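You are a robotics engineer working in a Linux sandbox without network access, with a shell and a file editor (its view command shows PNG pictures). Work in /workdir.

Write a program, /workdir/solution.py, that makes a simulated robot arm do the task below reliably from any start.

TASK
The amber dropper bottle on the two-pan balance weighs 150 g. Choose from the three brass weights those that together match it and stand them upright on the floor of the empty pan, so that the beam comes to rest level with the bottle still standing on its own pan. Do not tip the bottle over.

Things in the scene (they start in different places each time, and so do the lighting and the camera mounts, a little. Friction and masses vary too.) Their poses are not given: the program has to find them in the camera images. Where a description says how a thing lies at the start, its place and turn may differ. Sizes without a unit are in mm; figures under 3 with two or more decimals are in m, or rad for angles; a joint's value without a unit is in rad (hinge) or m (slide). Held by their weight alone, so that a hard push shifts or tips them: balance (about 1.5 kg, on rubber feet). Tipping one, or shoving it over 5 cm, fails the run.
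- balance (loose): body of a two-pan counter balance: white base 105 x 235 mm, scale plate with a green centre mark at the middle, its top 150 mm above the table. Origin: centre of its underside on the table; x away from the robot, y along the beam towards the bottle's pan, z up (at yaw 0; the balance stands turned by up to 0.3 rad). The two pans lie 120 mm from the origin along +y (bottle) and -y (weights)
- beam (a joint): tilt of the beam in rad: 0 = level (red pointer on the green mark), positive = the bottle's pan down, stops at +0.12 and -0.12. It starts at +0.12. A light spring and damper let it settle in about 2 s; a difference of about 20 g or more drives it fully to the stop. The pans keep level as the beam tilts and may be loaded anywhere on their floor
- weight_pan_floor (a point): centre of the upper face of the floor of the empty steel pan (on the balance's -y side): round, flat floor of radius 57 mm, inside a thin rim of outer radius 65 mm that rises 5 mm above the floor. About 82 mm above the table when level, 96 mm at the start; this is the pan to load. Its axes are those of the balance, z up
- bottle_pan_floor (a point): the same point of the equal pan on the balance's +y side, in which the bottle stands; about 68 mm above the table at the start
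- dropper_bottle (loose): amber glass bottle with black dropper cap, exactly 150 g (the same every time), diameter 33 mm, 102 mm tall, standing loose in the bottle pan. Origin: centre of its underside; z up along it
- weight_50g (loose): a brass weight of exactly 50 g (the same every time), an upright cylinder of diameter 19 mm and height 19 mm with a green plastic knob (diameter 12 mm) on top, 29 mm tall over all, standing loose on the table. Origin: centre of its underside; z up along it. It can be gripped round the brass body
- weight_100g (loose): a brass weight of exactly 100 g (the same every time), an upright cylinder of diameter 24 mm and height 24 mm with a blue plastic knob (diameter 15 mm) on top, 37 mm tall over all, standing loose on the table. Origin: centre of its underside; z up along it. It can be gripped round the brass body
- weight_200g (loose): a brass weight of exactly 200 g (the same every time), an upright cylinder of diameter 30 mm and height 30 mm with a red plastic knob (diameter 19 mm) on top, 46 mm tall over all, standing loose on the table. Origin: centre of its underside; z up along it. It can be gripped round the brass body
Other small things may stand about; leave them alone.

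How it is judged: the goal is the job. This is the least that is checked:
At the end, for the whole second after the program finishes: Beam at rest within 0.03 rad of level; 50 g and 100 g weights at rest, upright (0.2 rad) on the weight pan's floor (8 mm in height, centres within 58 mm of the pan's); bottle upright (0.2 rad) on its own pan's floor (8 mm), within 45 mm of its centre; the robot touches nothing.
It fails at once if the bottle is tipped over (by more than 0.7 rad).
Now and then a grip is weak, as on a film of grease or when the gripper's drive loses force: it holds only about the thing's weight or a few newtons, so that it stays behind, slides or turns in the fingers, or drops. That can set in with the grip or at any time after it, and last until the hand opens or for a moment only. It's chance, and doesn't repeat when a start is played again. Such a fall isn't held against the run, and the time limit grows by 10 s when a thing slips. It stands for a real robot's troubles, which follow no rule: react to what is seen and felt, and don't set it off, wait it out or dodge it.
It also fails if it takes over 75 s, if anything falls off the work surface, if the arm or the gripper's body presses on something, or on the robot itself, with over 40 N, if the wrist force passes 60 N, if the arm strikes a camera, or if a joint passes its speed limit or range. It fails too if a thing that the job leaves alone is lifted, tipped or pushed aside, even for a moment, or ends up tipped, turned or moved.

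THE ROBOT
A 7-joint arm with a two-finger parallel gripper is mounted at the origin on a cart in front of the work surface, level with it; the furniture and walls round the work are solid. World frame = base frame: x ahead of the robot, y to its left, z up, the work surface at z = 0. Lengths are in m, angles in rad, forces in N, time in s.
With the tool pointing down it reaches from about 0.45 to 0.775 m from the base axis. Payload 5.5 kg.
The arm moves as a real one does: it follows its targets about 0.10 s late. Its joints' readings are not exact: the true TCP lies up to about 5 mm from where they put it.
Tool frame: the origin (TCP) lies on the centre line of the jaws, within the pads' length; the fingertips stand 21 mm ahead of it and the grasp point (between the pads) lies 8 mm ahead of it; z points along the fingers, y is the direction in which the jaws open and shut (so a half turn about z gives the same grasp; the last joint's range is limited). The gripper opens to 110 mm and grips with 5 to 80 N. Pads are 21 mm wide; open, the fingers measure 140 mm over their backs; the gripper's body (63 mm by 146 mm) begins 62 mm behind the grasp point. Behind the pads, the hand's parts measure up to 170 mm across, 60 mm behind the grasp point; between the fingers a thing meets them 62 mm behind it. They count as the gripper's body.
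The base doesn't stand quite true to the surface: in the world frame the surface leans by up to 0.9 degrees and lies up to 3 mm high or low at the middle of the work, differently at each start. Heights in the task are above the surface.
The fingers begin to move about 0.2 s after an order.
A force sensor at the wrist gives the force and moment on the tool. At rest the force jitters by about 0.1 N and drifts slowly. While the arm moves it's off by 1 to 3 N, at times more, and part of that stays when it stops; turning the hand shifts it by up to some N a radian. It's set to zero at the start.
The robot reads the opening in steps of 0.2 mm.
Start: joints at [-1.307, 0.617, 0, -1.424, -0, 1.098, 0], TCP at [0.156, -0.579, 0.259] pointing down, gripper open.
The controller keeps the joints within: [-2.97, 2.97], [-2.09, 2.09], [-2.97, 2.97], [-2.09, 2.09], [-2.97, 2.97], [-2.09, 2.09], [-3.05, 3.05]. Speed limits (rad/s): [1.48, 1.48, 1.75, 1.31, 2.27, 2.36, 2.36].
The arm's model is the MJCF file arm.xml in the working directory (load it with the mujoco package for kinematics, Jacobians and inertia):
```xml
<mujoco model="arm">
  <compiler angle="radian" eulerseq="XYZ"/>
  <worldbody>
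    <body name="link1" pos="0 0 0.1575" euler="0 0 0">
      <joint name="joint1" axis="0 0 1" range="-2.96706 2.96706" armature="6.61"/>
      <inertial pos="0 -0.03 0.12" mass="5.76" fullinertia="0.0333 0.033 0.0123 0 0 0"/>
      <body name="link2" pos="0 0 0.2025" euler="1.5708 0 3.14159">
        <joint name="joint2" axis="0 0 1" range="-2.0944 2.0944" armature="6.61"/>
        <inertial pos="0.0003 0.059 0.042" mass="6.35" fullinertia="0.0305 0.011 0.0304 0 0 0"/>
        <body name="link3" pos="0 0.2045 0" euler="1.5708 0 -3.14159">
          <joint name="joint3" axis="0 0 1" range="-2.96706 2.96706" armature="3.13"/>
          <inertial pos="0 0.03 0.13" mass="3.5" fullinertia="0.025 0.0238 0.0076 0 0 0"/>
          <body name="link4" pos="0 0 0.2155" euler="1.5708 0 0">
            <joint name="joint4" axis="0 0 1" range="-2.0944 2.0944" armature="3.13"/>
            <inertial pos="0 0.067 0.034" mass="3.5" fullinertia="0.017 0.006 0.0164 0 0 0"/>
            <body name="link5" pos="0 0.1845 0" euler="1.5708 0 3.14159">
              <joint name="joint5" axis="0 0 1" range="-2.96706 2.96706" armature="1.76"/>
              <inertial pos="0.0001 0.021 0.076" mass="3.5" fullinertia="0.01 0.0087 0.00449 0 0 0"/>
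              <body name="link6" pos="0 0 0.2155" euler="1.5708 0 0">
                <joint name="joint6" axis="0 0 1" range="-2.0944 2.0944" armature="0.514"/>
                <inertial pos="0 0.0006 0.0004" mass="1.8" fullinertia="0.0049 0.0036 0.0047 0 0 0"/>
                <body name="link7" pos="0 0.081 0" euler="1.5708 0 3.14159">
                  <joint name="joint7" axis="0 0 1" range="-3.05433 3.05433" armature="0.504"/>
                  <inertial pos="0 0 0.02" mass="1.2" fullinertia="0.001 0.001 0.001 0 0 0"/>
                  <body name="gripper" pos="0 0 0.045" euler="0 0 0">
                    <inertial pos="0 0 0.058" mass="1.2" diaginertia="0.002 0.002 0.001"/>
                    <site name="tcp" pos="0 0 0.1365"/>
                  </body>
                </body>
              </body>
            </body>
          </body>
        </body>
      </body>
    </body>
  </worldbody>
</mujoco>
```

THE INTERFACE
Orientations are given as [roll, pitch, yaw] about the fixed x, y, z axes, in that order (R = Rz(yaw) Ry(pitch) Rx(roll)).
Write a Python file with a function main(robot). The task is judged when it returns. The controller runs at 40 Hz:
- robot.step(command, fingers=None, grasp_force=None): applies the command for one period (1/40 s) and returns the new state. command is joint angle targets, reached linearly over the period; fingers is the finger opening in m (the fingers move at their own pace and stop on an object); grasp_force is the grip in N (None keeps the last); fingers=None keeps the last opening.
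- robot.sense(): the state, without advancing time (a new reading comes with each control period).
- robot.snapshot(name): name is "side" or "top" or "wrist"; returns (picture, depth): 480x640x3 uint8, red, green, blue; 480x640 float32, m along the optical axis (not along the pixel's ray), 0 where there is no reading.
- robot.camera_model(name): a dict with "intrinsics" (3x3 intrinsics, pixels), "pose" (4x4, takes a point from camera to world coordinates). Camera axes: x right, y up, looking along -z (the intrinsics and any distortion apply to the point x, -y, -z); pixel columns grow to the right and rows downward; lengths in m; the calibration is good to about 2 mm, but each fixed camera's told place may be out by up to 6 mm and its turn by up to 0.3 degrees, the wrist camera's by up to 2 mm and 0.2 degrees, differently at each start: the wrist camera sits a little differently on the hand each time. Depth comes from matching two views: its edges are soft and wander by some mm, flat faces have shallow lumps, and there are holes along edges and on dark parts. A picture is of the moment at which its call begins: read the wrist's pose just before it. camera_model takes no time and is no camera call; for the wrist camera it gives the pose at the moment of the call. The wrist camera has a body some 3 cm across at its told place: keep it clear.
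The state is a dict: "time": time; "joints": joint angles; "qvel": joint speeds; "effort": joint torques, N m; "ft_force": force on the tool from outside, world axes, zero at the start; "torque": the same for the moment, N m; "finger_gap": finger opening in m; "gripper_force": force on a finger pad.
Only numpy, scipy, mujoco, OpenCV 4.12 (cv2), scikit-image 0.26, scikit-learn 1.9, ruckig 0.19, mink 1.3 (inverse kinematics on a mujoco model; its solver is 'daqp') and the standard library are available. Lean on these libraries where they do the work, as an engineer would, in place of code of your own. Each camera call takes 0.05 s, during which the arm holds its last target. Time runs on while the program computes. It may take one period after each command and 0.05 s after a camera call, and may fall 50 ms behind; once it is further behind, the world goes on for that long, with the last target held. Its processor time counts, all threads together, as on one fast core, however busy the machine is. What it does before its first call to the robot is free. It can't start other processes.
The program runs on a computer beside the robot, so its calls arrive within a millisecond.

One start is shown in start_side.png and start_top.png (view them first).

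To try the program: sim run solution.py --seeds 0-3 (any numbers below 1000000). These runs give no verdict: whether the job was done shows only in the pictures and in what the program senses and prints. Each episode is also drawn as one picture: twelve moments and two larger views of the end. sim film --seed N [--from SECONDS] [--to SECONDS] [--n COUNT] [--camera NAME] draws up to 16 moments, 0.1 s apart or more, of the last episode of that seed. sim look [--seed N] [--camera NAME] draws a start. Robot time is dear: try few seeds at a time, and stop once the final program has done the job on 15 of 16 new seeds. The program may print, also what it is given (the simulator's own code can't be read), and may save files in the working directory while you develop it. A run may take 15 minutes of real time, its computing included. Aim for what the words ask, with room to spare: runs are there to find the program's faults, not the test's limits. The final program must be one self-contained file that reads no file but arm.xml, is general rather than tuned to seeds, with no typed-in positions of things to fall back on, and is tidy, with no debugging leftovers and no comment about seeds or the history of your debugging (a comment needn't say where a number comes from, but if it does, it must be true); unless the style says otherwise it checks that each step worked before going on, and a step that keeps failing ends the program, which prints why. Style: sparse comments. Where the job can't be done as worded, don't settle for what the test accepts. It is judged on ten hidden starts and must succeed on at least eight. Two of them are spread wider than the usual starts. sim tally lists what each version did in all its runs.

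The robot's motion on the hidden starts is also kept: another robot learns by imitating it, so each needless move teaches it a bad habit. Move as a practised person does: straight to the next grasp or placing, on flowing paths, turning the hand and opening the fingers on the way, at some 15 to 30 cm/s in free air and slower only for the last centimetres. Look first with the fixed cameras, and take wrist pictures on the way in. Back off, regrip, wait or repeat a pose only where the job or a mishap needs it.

View /workdir/start_side.png

View /workdir/start_top.png

```bash
cd /workdir; ls -la; sim --help; sim run --help; sim look --help; sim film --help; nproc
```

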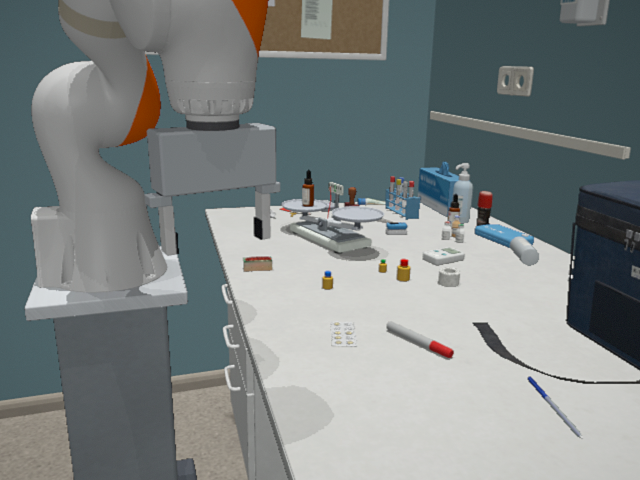

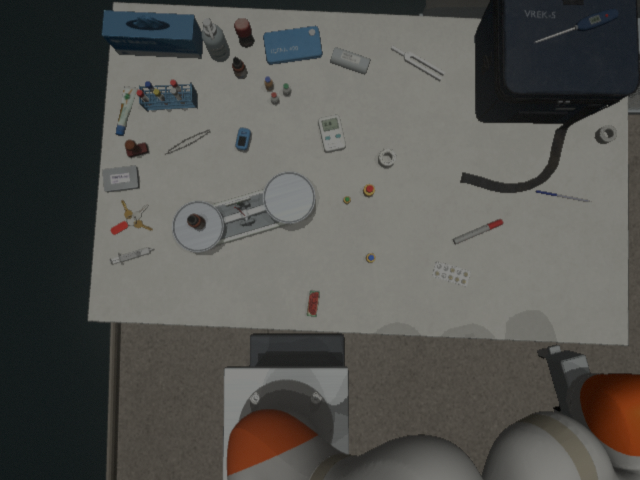

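```text
total 724
drwxr-xr-x  3 agent agent   4096 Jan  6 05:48 .
drwxr-xr-x 23 root  root    4096 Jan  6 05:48 ..
-rw-r--r--  1 agent agent   2241 Jan  1  1970 arm.xml
drwxr-xr-x  2 agent agent   4096 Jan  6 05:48 pics
-rw-r--r--  1 agent agent 369257 Jan  1  1970 start_side.png
-rw-r--r--  1 agent agent 348265 Jan  1  1970 start_top.png
usage: sim [-h] {run,look,film,tally} ...

positional arguments:
  {run,look,film,tally}

options:
  -h, --help            show this help message and exit
usage: sim run [-h] [--seeds SEEDS] [--film] program

positional arguments:
  program

options:
  -h, --help     show this help message and exit
  --seeds SEEDS
  --film
usage: sim look [-h] [--seed SEED] [--camera CAMERA]

options:
  -h, --help       show this help message and exit
  --seed SEED
  --camera CAMERA
usage: sim film [-h] [--seed SEED] [--from START] [--to STOP] [--n N]
                [--camera CAMERA]

options:
  -h, --help       show this help message and exit
  --seed SEED
  --from START
  --to STOP
  --n N
  --camera CAMERA
4
```

```bash
cd /workdir; mkdir -p data; cat > cap.py <<'E'
import numpy as np, pickle, os, time
def main(robot):
    d={}
    for n in ("top","side","wrist"):
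        m=robot.camera_model(n); im,de=robot.snapshot(n); d[n]=(m,im,de)
    d['s']=robot.sense()
    k=int(d['top'][1].sum())
    pickle.dump(d,open(f"data/cap_{k}.pkl","wb"))
    np.set_printoptions(precision=4,suppress=True)
    print(k)
    for n in ("top","side","wrist"): print(n,d[n][0])
    print(d['s'])
E
sim run cap.py --seeds 0-7 | head -150; ls data pics
```

```text
seed 0: ran (1.45 s)
  peaks (forces smoothed over 0.04 s; joint_speed as a share of its limit): {'wrist_N': 0.03, 'joint_speed': 0.0}
  printed:
    89236425
    top {'intrinsics': array([[536.5919,   0.    , 320.4201],
           [  0.    , 536.5919, 235.7346],
           [  0.    ,   0.    ,   1.    ]]), 'pose': array([[ 0.0027,  0.997 , -0.077 ,  0.3918],
           [-1.    ,  0.0022, -0.0069, -0.0987],
           [-0.0067,  0.077 ,  0.997 ,  1.3986],
           [ 0.    ,  0.    ,  0.    ,  1.    ]])}
    side {'intrinsics': array([[583.7067,   0.    , 328.7884],
           [  0.    , 583.7067, 238.723 ],
           [  0.    ,   0.    ,   1.    ]]), 'pose': array([[ 0.9319,  0.1171, -0.3432,  0.0267],
           [-0.3617,  0.2323, -0.9029, -1.3002],
           [-0.026 ,  0.9656,  0.2589,  0.429 ],
           [ 0.    ,  0.    ,  0.    ,  1.    ]])}
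    wrist {'intrinsics': array([[471.7409,   0.    , 319.0521],
           [  0.    , 471.7409, 241.7516],
           [  0.    ,   0.    ,   1.    ]]), 'pose': array([[-0.9654,  0.2495,  0.0764,  0.1758],
           [-0.2609, -0.9239, -0.28  , -0.653 ],
           [ 0.0007, -0.2902,  0.957 ,  0.375 ],
           [ 0.    ,  0.    ,  0.    ,  1.    ]])}
    {'time': 0.15, 'joints': array([-1.307 ,  0.6173, -0.    , -1.4244,  0.    ,  1.0983, -0.    ]), 'qvel': array([ 0.0005,  0.0005, -0.0006,  0.    ,  0.0011, -0.0003,  0.0001]), 'effort': array([ -0.1184, -60.1395,  -0.5241,  24.8066,  -0.6767,  -0.0156,
            -0.0634]), 'ft_force': array([-0.0326,  0.129 , -0.0431]), 'torque': array([ 0.0022, -0.0039, -0.0015]), 'gripper_force': 0.0, 'finger_gap': 0.110432}
seed 1: ran (1.45 s)
  peaks (forces smoothed over 0.04 s; joint_speed as a share of its limit): {'wrist_N': 0.03, 'joint_speed': 0.0}
  printed:
    88608610
    top {'intrinsics': array([[536.5919,   0.    , 320.4201],
           [  0.    , 536.5919, 235.7346],
           [  0.    ,   0.    ,   1.    ]]), 'pose': array([[-0.0192,  0.999 , -0.0403,  0.4085],
           [-0.9998, -0.0189,  0.0074, -0.0965],
           [ 0.0066,  0.0404,  0.9992,  1.3922],
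           [ 0.    ,  0.    ,  0.    ,  1.    ]])}
    side {'intrinsics': array([[583.7067,   0.    , 328.7884],
           [  0.    , 583.7067, 238.723 ],
           [  0.    ,   0.    ,   1.    ]]), 'pose': array([[ 0.9362,  0.1262, -0.3281,  0.0499],
           [-0.3509,  0.2772, -0.8945, -1.2912],
           [-0.0219,  0.9525,  0.3037,  0.4656],
           [ 0.    ,  0.    ,  0.    ,  1.    ]])}
    wrist {'intrinsics': array([[471.7409,   0.    , 319.0521],
           [  0.    , 471.7409, 241.7516],
           [  0.    ,   0.    ,   1.    ]]), 'pose': array([[-0.9654,  0.2495,  0.0764,  0.1758],
           [-0.2609, -0.9239, -0.28  , -0.653 ],
           [ 0.0007, -0.2902,  0.957 ,  0.375 ],
           [ 0.    ,  0.    ,  0.    ,  1.    ]])}
    {'time': 0.15, 'joints': array([-1.307 ,  0.6173, -0.    , -1.4244, -0.    ,  1.0983, -0.    ]), 'qvel': array([-0.0008,  0.0004, -0.0003, -0.0009, -0.0003,  0.0001,  0.0002]), 'effort': array([  0.6476, -60.3297,  -0.0759,  24.7516,  -0.5986,   0.0333,
            -0.0123]), 'ft_force': array([0.0908, 0.0005, 0.0061]), 'torque': array([ 0.0013, -0.0012, -0.0037]), 'gripper_force': 0.0, 'finger_gap': 0.110432}
seed 2: ran (1.45 s)
  peaks (forces smoothed over 0.04 s; joint_speed as a share of its limit): {'wrist_N': 0.03, 'joint_speed': 0.0}
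  printed:
    88252102
    top {'intrinsics': array([[536.5919,   0.    , 320.4201],
           [  0.    , 536.5919, 235.7346],
           [  0.    ,   0.    ,   1.    ]]), 'pose': array([[-0.0294,  0.9966, -0.0771,  0.3737],
           [-0.9994, -0.0305, -0.0132, -0.12  ],
           [-0.0155,  0.0767,  0.9969,  1.4192],
           [ 0.    ,  0.    ,  0.    ,  1.    ]])}
    side {'intrinsics': array([[583.7067,   0.    , 328.7884],
           [  0.    , 583.7067, 238.723 ],
           [  0.    ,   0.    ,   1.    ]]), 'pose': array([[ 0.937 ,  0.106 , -0.3329,  0.048 ],
           [-0.3489,  0.2321, -0.908 , -1.3012],
           [-0.019 ,  0.9669,  0.2544,  0.4403],
           [ 0.    ,  0.    ,  0.    ,  1.    ]])}
    wrist {'intrinsics': array([[471.7409,   0.    , 319.0521],
           [  0.    , 471.7409, 241.7516],
           [  0.    ,   0.    ,   1.    ]]), 'pose': array([[-0.9654,  0.2495,  0.0764,  0.1758],
           [-0.2609, -0.9239, -0.28  , -0.6529],
           [ 0.0007, -0.2902,  0.957 ,  0.375 ],
           [ 0.    ,  0.    ,  0.    ,  1.    ]])}
    {'time': 0.15, 'joints': array([-1.307 ,  0.6173,  0.    , -1.4244, -0.    ,  1.0983, -0.    ]), 'qvel': array([ 0.0005, -0.0004,  0.0006, -0.0001, -0.0002,  0.0015,  0.0007]), 'effort': array([ -0.3242, -60.1613,  -0.6191,  24.8189,  -0.5691,  -0.0305,
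             0.    ]), 'ft_force': array([-0.0662,  0.02  ,  0.073 ]), 'torque': array([ 0.0039, -0.0023, -0.0054]), 'gripper_force': 0.0, 'finger_gap': 0.110432}
seed 3: ran (1.45 s)
  peaks (forces smoothed over 0.04 s; joint_speed as a share of its limit): {'wrist_N': 0.03, 'joint_speed': 0.0}
  printed:
    89352475
    top {'intrinsics': array([[536.5919,   0.    , 320.4201],
           [  0.    , 536.5919, 235.7346],
           [  0.    ,   0.    ,   1.    ]]), 'pose': array([[-0.0124,  0.9971, -0.0753,  0.3717],
           [-0.9999, -0.013 , -0.0068, -0.1117],
           [-0.0078,  0.0752,  0.9971,  1.4112],
           [ 0.    ,  0.    ,  0.    ,  1.    ]])}
    side {'intrinsics': array([[583.7067,   0.    , 328.7884],
           [  0.    , 583.7067, 238.723 ],
           [  0.    ,   0.    ,   1.    ]]), 'pose': array([[ 0.9355,  0.0596, -0.3483,  0.0196],
           [-0.351 ,  0.2716, -0.8961, -1.301 ],
           [ 0.0412,  0.9606,  0.275 ,  0.4368],
           [ 0.    ,  0.    ,  0.    ,  1.    ]])}
    wrist {'intrinsics': array([[471.7409,   0.    , 319.0521],
           [  0.    , 471.7409, 241.7516],
           [  0.    ,   0.    ,   1.    ]]), 'pose': array([[-0.9654,  0.2495,  0.0764,  0.1758],
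           [-0.2609, -0.9239, -0.28  , -0.653 ],
           [ 0.0007, -0.2902,  0.957 ,  0.375 ],
           [ 0.    ,  0.    ,  0.    ,  1.    ]])}
    {'time': 0.15, 'joints': array([-1.307 ,  0.6173,  0.    , -1.4244,  0.    ,  1.0983, -0.    ]), 'qvel': array([ 0.0003,  0.0009,  0.0003,  0.0003,  0.0002,  0.0006, -0.0007]), 'effort': array([ -0.8646, -60.3692,  -0.8319,  24.6902,  -0.6255,  -0.0431,
            -0.0466]), 'ft_force': array([ 0.0492, -0.0557, -0.1245]), 'torque': array([-0.0035, -0.0066,  0.0042]), 'gripper_force': 0.0, 'finger_gap': 0.110432}
seed 4: ran (1.45 s)
  peaks (forces smoothed over 0.04 s; joint_speed as a share of its limit): {'wrist_N': 0.04, 'joint_speed': 0.0}
  printed:
    88033242
    top {'intrinsics': array([[536.5919,   0.    , 320.4201],
           [  0.    , 536.5919, 235.7346],
           [  0.    ,   0.    ,   1.    ]]), 'pose': array([[-0.0328,  0.997 , -0.0705,  0.4056],
           [-0.9994, -0.0321,  0.0113, -0.0958],
           [ 0.009 ,  0.0708,  0.9974,  1.3916],
           [ 0.    ,  0.    ,  0.    ,  1.    ]])}
    side {'intrinsics': array([[583.7067,   0.    , 328.7884],
           [  0.    , 583.7067, 238.723 ],
           [  0.    ,   0.    ,   1.    ]]), 'pose': array([[ 0.9334,  0.0892, -0.3476,  0.0373],
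           [-0.3586,  0.2682, -0.8941, -1.289 ],
           [ 0.0135,  0.9592,  0.2823,  0.47  ],
           [ 0.    ,  0.    ,  0.    ,  1.    ]])}
    wrist {'intrinsics': array([[471.7409,   0.    , 319.0521],
           [  0.    , 471.7409, 241.7516],
           [  0.    ,   0.    ,   1.    ]]), 'pose': array([[-0.9654,  0.2495,  0.0764,  0.1758],
           [-0.2609, -0.9239, -0.28  , -0.653 ],
           [ 0.0007, -0.2902,  0.957 ,  0.375 ],
           [ 0.    ,  0.    ,  0.    ,  1.    ]])}
    {'time': 0.15, 'joints': array([-1.307 ,  0.6173, -0.    , -1.4244,  0.    ,  1.0983,  0.    ]), 'qvel': array([-0.0008,  0.0005, -0.0003, -0.0003, -0.0002, -0.0007,  0.0002]), 'effort': array([  0.5207, -60.3634,  -0.2337,  24.6108,  -0.6018,  -0.0093,
             0.0108]), 'ft_force': array([ 0.0866, -0.0187,  0.1611]), 'torque': array([-0.0042,  0.0023, -0.0023]), 'gripper_force': 0.0, 'finger_gap': 0.110432}
seed 5: ran (1.45 s)
  peaks (forces smoothed over 0.04 s; joint_speed as a share of its limit): {'wrist_N': 0.05, 'joint_speed': 0.0}
  printed:
    85324159
    top {'intrinsics': array([[536.5919,   0.    , 320.4201],
           [  0.    , 536.5919, 235.7346],
           [  0.    ,   0.    ,   1.    ]]), 'pose': array([[-0.0199,  0.9962, -0.085 ,  0.3682],
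           [-0.9997, -0.0207, -0.0089, -0.1175],
           [-0.0106,  0.0848,  0.9963,  1.417 ],
           [ 0.    ,  0.    ,  0.    ,  1.    ]])}
    side {'intrinsics': array([[583.7067,   0.    , 328.7884],
           [  0.    , 583.7067, 238.723 ],
           [  0.    ,   0.    ,   1.    ]]), 'pose': array([[ 0.9435,  0.1082, -0.3131,  0.0552],
           [-0.3304,  0.2364, -0.9138, -1.3074],
           [-0.0248,  0.9656,  0.2588,  0.429 ],
           [ 0.    ,  0.    ,  0.    ,  1.    ]])}
    wrist {'intrinsics': array([[471.7409,   0.    , 319.0521],
           [  0.    , 471.7409, 241.7516],
           [  0.    ,   0.    ,   1.    ]]), 'pose': array([[-0.9654,  0.2495,  0.0764,  0.1758],
           [-0.2609, -0.9239, -0.28  , -0.6529],
           [ 0.0007, -0.2902,  0.957 ,  0.375 ],
           [ 0.    ,  0.    ,  0.    ,  1.    ]])}
    {'time': 0.15, 'joints': array([-1.307 ,  0.6173,  0.    , -1.4244, -0.    ,  1.0983,  0.    ]), 'qvel': array([ 0.0003,  0.0013, -0.0007, -0.0003, -0.0001, -0.0007, -0.0005]), 'effort': array([ -0.1517, -59.9977,  -0.5875,  24.8642,  -0.6533,  -0.0212,
             0.0629]), 'ft_force': array([-0.1605, -0.1718,  0.0675]), 'torque': array([ 0.0049, -0.0036,  0.0015]), 'gripper_force': 0.0, 'finger_gap': 0.110432}
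seed 6: ran (1.45 s)
  peaks (forces smoothed over 0.04 s; joint_speed as a share of its limit): {'wrist_N': 0.03, 'joint_speed': 0.0}
  printed:
    79425866
    top {'intrinsics': array([[536.5919,   0.    , 320.4201],
           [  0.    , 536.5919, 235.7346],
data:
cap_79425866.pkl
cap_80100958.pkl
cap_85324159.pkl
cap_88033242.pkl
cap_88252102.pkl
cap_88608610.pkl
cap_89236425.pkl
cap_89352475.pkl

pics:
```

```bash
cd /workdir; cat > view.py <<'E'
import pickle,glob,numpy as np,cv2,os
fs=sorted(glob.glob('data/cap_*.pkl'),key=os.path.getmtime)
T=[];D=[];S=[]
def cloud(m,de):
    K=m['intrinsics'];P=m['pose'];v,u=np.mgrid[:480,:640]
    p=np.stack([(u-K[0,2])/K[0,0]*de,-(v-K[1,2])/K[1,1]*de,-de],-1)
    return p@P[:3,:3].T+P[:3,3]
for f in fs:
    d=pickle.load(open(f,'rb'));m,im,de=d['top'];print(f)
    c=cloud(m,de)
    h=cv2.applyColorMap(np.clip((c[...,2]+.02)/.14*255,0,255).astype('u1'),cv2.COLORMAP_TURBO);h[de==0]=0
    T.append(cv2.resize(im[80:320,140:460,::-1],None,fx=1.5,fy=1.5));D.append(cv2.resize(h[80:320,140:460],None,fx=1.5,fy=1.5))
    S.append(cv2.resize(d['side'][1][120:360,200:520,::-1],None,fx=1.5,fy=1.5))
for n,X in (('t',T),('d',D),('s',S)):
    cv2.imwrite(f'pics/{n}.png',np.vstack([np.hstack(X[i:i+4]) for i in (0,4)]))
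E
python view.py
```

View /workdir/pics/t.png

View /workdir/pics/d.png

View /workdir/pics/s.png

```text
data/cap_89352475.pkl
data/cap_88608610.pkl
data/cap_88252102.pkl
data/cap_89236425.pkl
data/cap_79425866.pkl
data/cap_85324159.pkl
data/cap_88033242.pkl
data/cap_80100958.pkl
```

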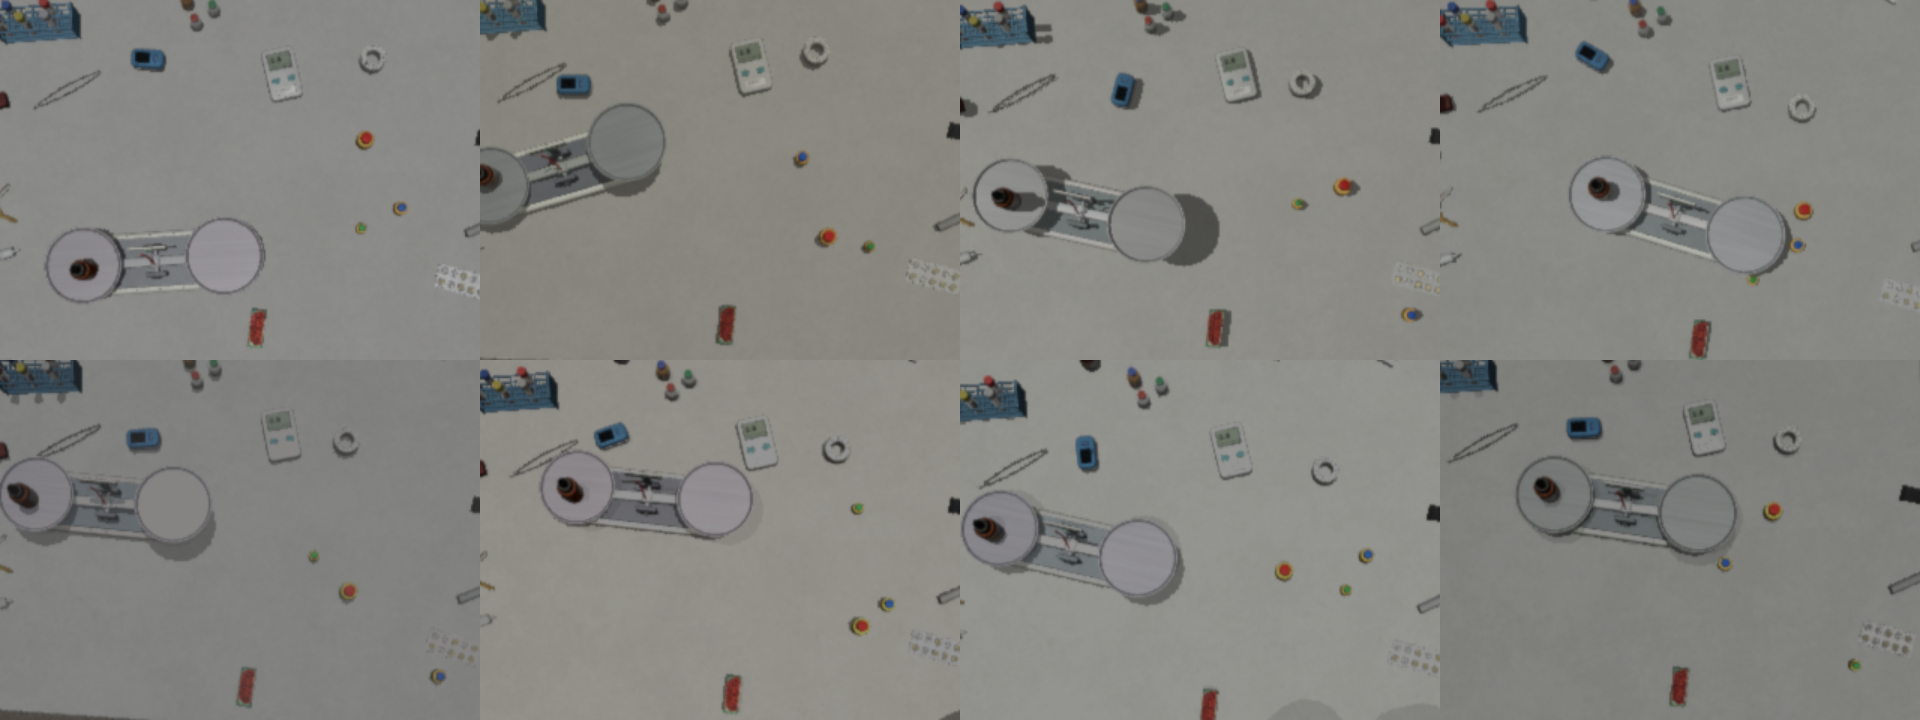

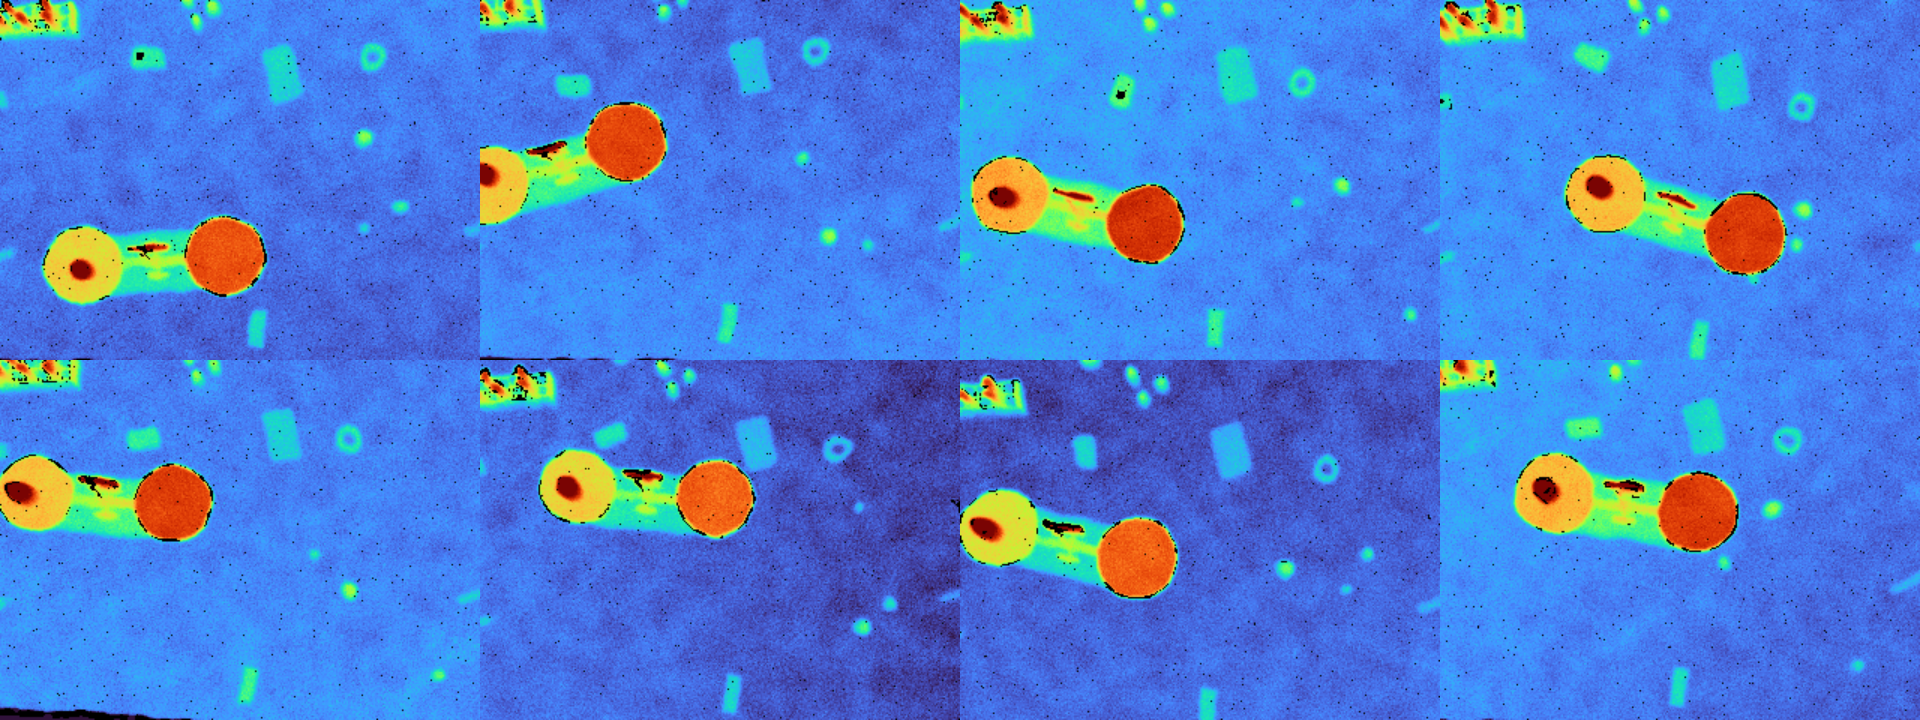

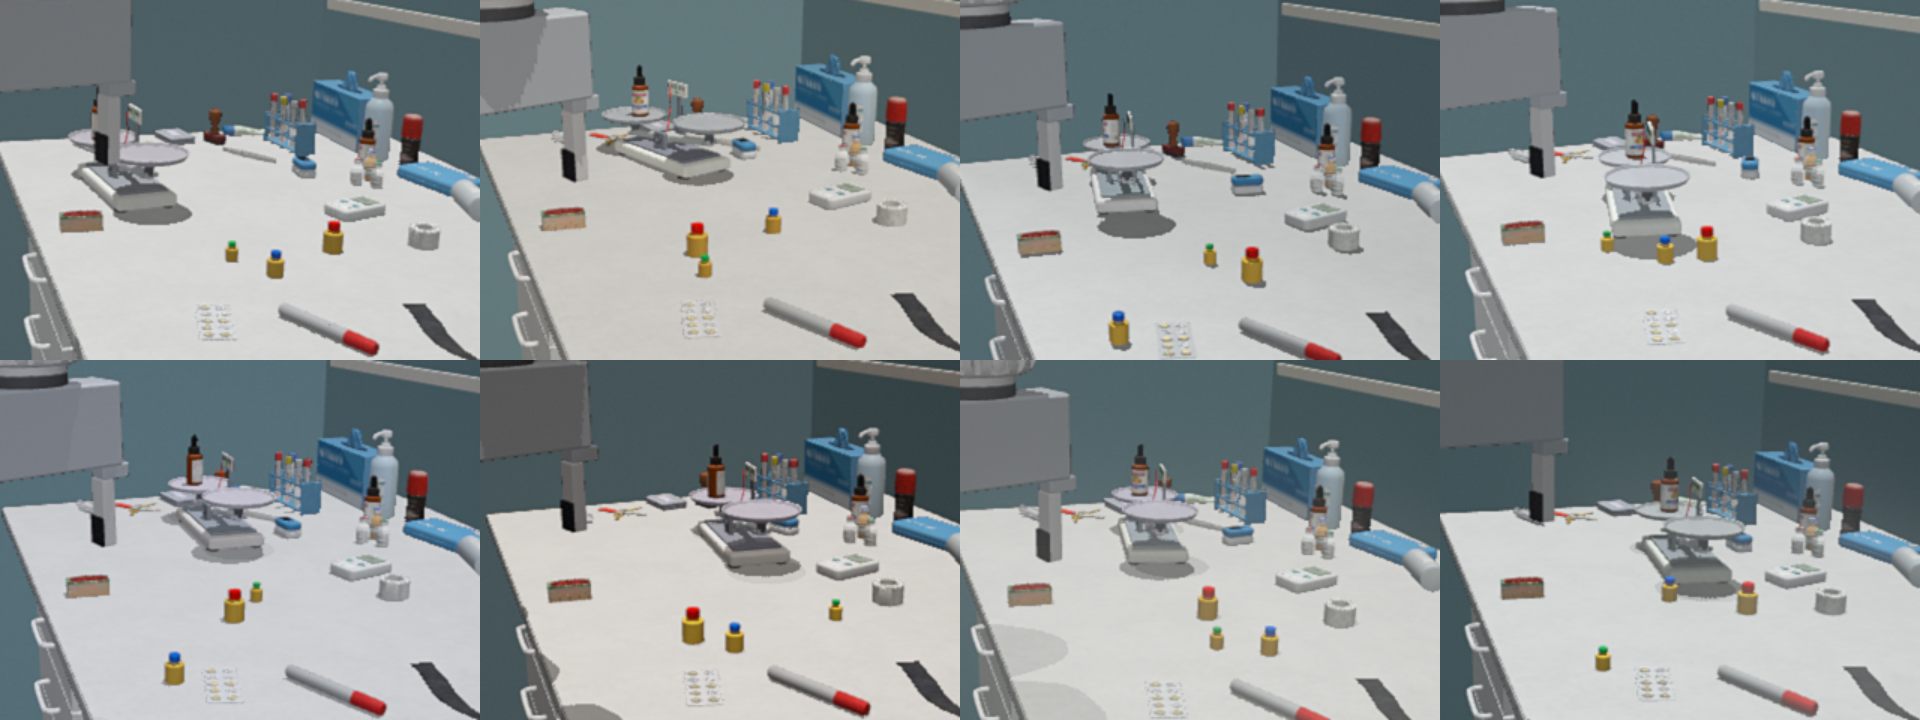

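```bash
cd /workdir; time sim look --seed 10 --camera top; ls pics; python - <<'E'
import pickle,numpy as np,cv2,mujoco
np.set_printoptions(precision=4,suppress=True)
d=pickle.load(open('data/cap_89236425.pkl','rb'));m,im,de=d['wrist']
h=cv2.applyColorMap(np.clip(de/.3*255,0,255).astype('u1'),cv2.COLORMAP_TURBO);h[de==0]=0
t=d['top'][1][190:290,300:400,::-1];s=d['side'][1][215:315,290:390,::-1]
cv2.imwrite('pics/w.png',np.vstack([np.hstack([im[...,::-1],h]),np.hstack([cv2.resize(x,(640,640),interpolation=0) for x in (t,s)])]))
M=mujoco.MjModel.from_xml_path('arm.xml');D=mujoco.MjData(M);D.qpos[:]=d['s']['joints'];mujoco.mj_forward(M,D)
T=np.eye(4);T[:3,:3]=D.site_xmat[0].reshape(3,3);T[:3,3]=D.site_xpos[0];print(T);print(np.linalg.inv(T)@m['pose']);print(de[de>0].min())
E
```

View /workdir/pics/w.png

```text
picture: /workdir/pics/look_1.png
d.png
look_1.png
s.png
t.png
[[-0.2607  0.9654  0.0004  0.1564]
 [ 0.9654  0.2607 -0.0015 -0.5792]
 [-0.0016  0.     -1.      0.2585]
 [ 0.      0.      0.      1.    ]]
[[-0.0002 -0.9565 -0.2917 -0.0764]
 [-1.     -0.      0.0007 -0.0006]
 [-0.0007  0.2917 -0.9565 -0.1164]
 [ 0.      0.      0.      1.    ]]
0.06452347

real	0m3.050s
user	0m0.023s
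sys	0m0.013s
```

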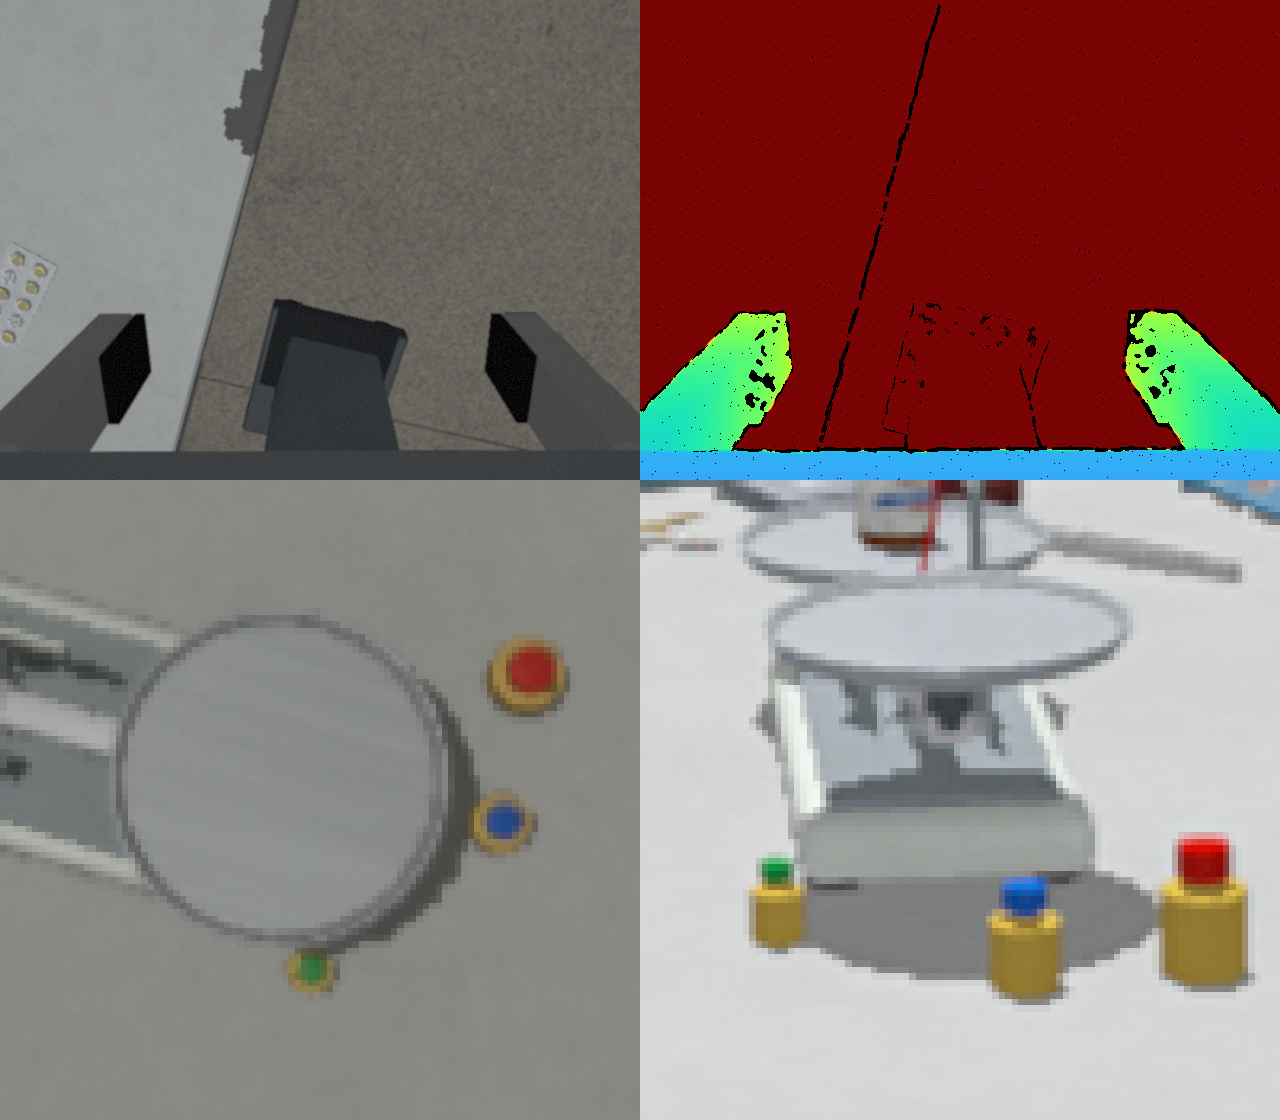

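```bash
cd /workdir; for s in $(seq 11 39); do sim look --seed $s --camera top >/dev/null; done; python - <<'E'
import cv2,numpy as np,pickle
X=[]
for i in range(1,31):
    im=cv2.imread(f'pics/look_{i}.png');c=im[90:340,120:500].copy();cv2.putText(c,str(i+9),(5,240),0,.7,(0,255,255),2);X.append(c)
print(im.shape)
cv2.imwrite('pics/m.png',np.vstack([np.hstack(X[i:i+5]) for i in range(0,30,5)]))
d=pickle.load(open('data/cap_89236425.pkl','rb'));m,im,de=d['wrist']
K=m['intrinsics'];v,u=np.mgrid[:480,:640]
p=np.stack([(u-K[0,2])/K[0,0]*de,-(v-K[1,2])/K[1,1]*de,-de],-1)
p=p@np.array([[0,-.9565,-.2917],[-1,0,0],[0,.2917,-.9565]]).T+[-.0764,-.0006,-.1164-.008]
p=p[(de>0)&(de<.2)]*1000
for z in range(-75,20,5):
    q=p[(p[:,2]>z)&(p[:,2]<z+5)]
    if len(q)>20: print(z,len(q),np.percentile(q[:,0],[3,50,97]).round(1),np.percentile(abs(q[:,1]),[3,97]).round(1))
import glob
for f in glob.glob('data/cap*'):
  d=pickle.load(open(f,'rb'))
  for n in('top','side'):
    hsv=cv2.cvtColor(d[n][1],cv2.COLOR_RGB2HSV);r=hsv[150:310,330:450] if n=='top' else hsv[255:360,290:450]
    r=r.reshape(-1,3);r=r[r[:,1]>70]
    print(n,[(int(k.sum()),np.percentile(r[k],[50,90],axis=0).astype(int).tolist()) for k in [(r[:,0]>a)&(r[:,0]<b) for a,b in((12,32),(45,85),(98,125))] if k.any()])
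E
```

View /workdir/pics/m.png

```text
(480, 640, 3)
-75 2835 [-26.2 -25.4 -24.7] [ 1.4 43.7]
-70 14331 [-26.  -25.1 -24.3] [ 1.3 45.5]
-65 867 [-24.7 -23.7 -20.9] [ 2.3 49.2]
-60 262 [-20.5 -18.8 -16.6] [ 1.7 54.5]
-55 163 [-16.4 -14.4 -12.5] [ 7.6 59.6]
-50 1024 [-12.4 -11.5  -8.8] [27.3 63.6]
-45 2060 [-12.3 -11.2  -5.5] [52.8 66.1]
-40 2564 [-12.3 -11.   -1.6] [57.  67.8]
-35 2643 [-12.2 -10.2   2.1] [57.2 67.9]
-30 2700 [-12.1  -8.8   5.9] [57.2 68. ]
-25 2574 [-12.1  -7.7   7.5] [57.2 68.2]
-20 2300 [-12.1  -7.8   8. ] [57.1 68.1]
-15 3093 [-12.   -6.2   8.7] [54.6 67.6]
-10 1732 [-12.2 -10.7   9.5] [54.5 68.8]
-5 1584 [-12.2  -9.9   9.5] [54.2 68.8]
0 1502 [-12.   -9.5   9.5] [54.1 69.1]
5 1263 [-12.   -9.5  10.6] [54.2 68.9]
10 284 [-11.3  -5.7  25.7] [54.8 84.2]
15 133 [-9.1  2.  40.7] [56.6 96.4]
top [(138, [[21, 122, 137], [22, 141, 151]]), (13, [[61, 118, 112], [66, 140, 117]]), (20, [[110, 168, 126], [113, 186, 134]])]
side [(433, [[22, 165, 144], [23, 173, 189]]), (16, [[69, 139, 141], [71, 233, 188]]), (41, [[108, 200, 141], [112, 236, 215]])]
top [(121, [[20, 129, 136], [21, 147, 145]]), (16, [[57, 113, 120], [67, 135, 132]]), (20, [[109, 154, 131], [113, 166, 142]])]
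side [(404, [[21, 173, 122], [22, 186, 195]]), (15, [[69, 190, 138], [71, 246, 198]]), (34, [[108, 205, 140], [113, 240, 209]])]
top [(103, [[23, 102, 117], [25, 116, 131]]), (14, [[61, 99, 115], [66, 113, 118]]), (21, [[112, 140, 122], [115, 147, 127]])]
side [(440, [[22, 174, 141], [23, 184, 189]]), (15, [[70, 155, 138], [72, 247, 188]]), (49, [[109, 222, 162], [113, 253, 211]])]
top [(133, [[18, 129, 124], [19, 156, 145]]), (14, [[62, 131, 112], [65, 147, 114]]), (21, [[109, 172, 129], [113, 183, 137]])]
side [(424, [[20, 179, 157], [21, 188, 198]]), (21, [[67, 197, 147], [72, 255, 171]]), (32, [[108, 187, 166], [112, 236, 207]])]
top [(126, [[24, 126, 130], [27, 144, 142]]), (13, [[59, 120, 119], [67, 147, 123]]), (22, [[109, 164, 132], [111, 181, 142]])]
side [(404, [[20, 118, 143], [22, 144, 193]]), (17, [[67, 116, 158], [68, 152, 188]]), (36, [[111, 128, 155], [112, 168, 213]])]
top [(109, [[24, 126, 124], [27, 148, 136]]), (14, [[62, 127, 113], [67, 146, 118]]), (13, [[110, 172, 129], [113, 186, 134]])]
side [(377, [[21, 109, 130], [23, 170, 197]]), (23, [[71, 188, 131], [72, 241, 199]]), (30, [[111, 136, 159], [112, 174, 220]])]
top [(124, [[26, 122, 125], [29, 143, 143]]), (13, [[64, 126, 127], [66, 139, 131]]), (23, [[109, 164, 136], [110, 175, 143]])]
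side [(480, [[21, 193, 133], [23, 206, 217]]), (13, [[70, 212, 129], [71, 255, 183]]), (37, [[109, 224, 145], [113, 247, 216]])]
top [(138, [[19, 134, 138], [21, 147, 158]]), (12, [[60, 117, 112], [65, 143, 119]]), (21, [[110, 170, 124], [114, 186, 135]])]
side [(498, [[21, 177, 149], [22, 185, 173]]), (12, [[70, 196, 121], [71, 229, 159]]), (47, [[109, 207, 143], [112, 233, 203]])]
```

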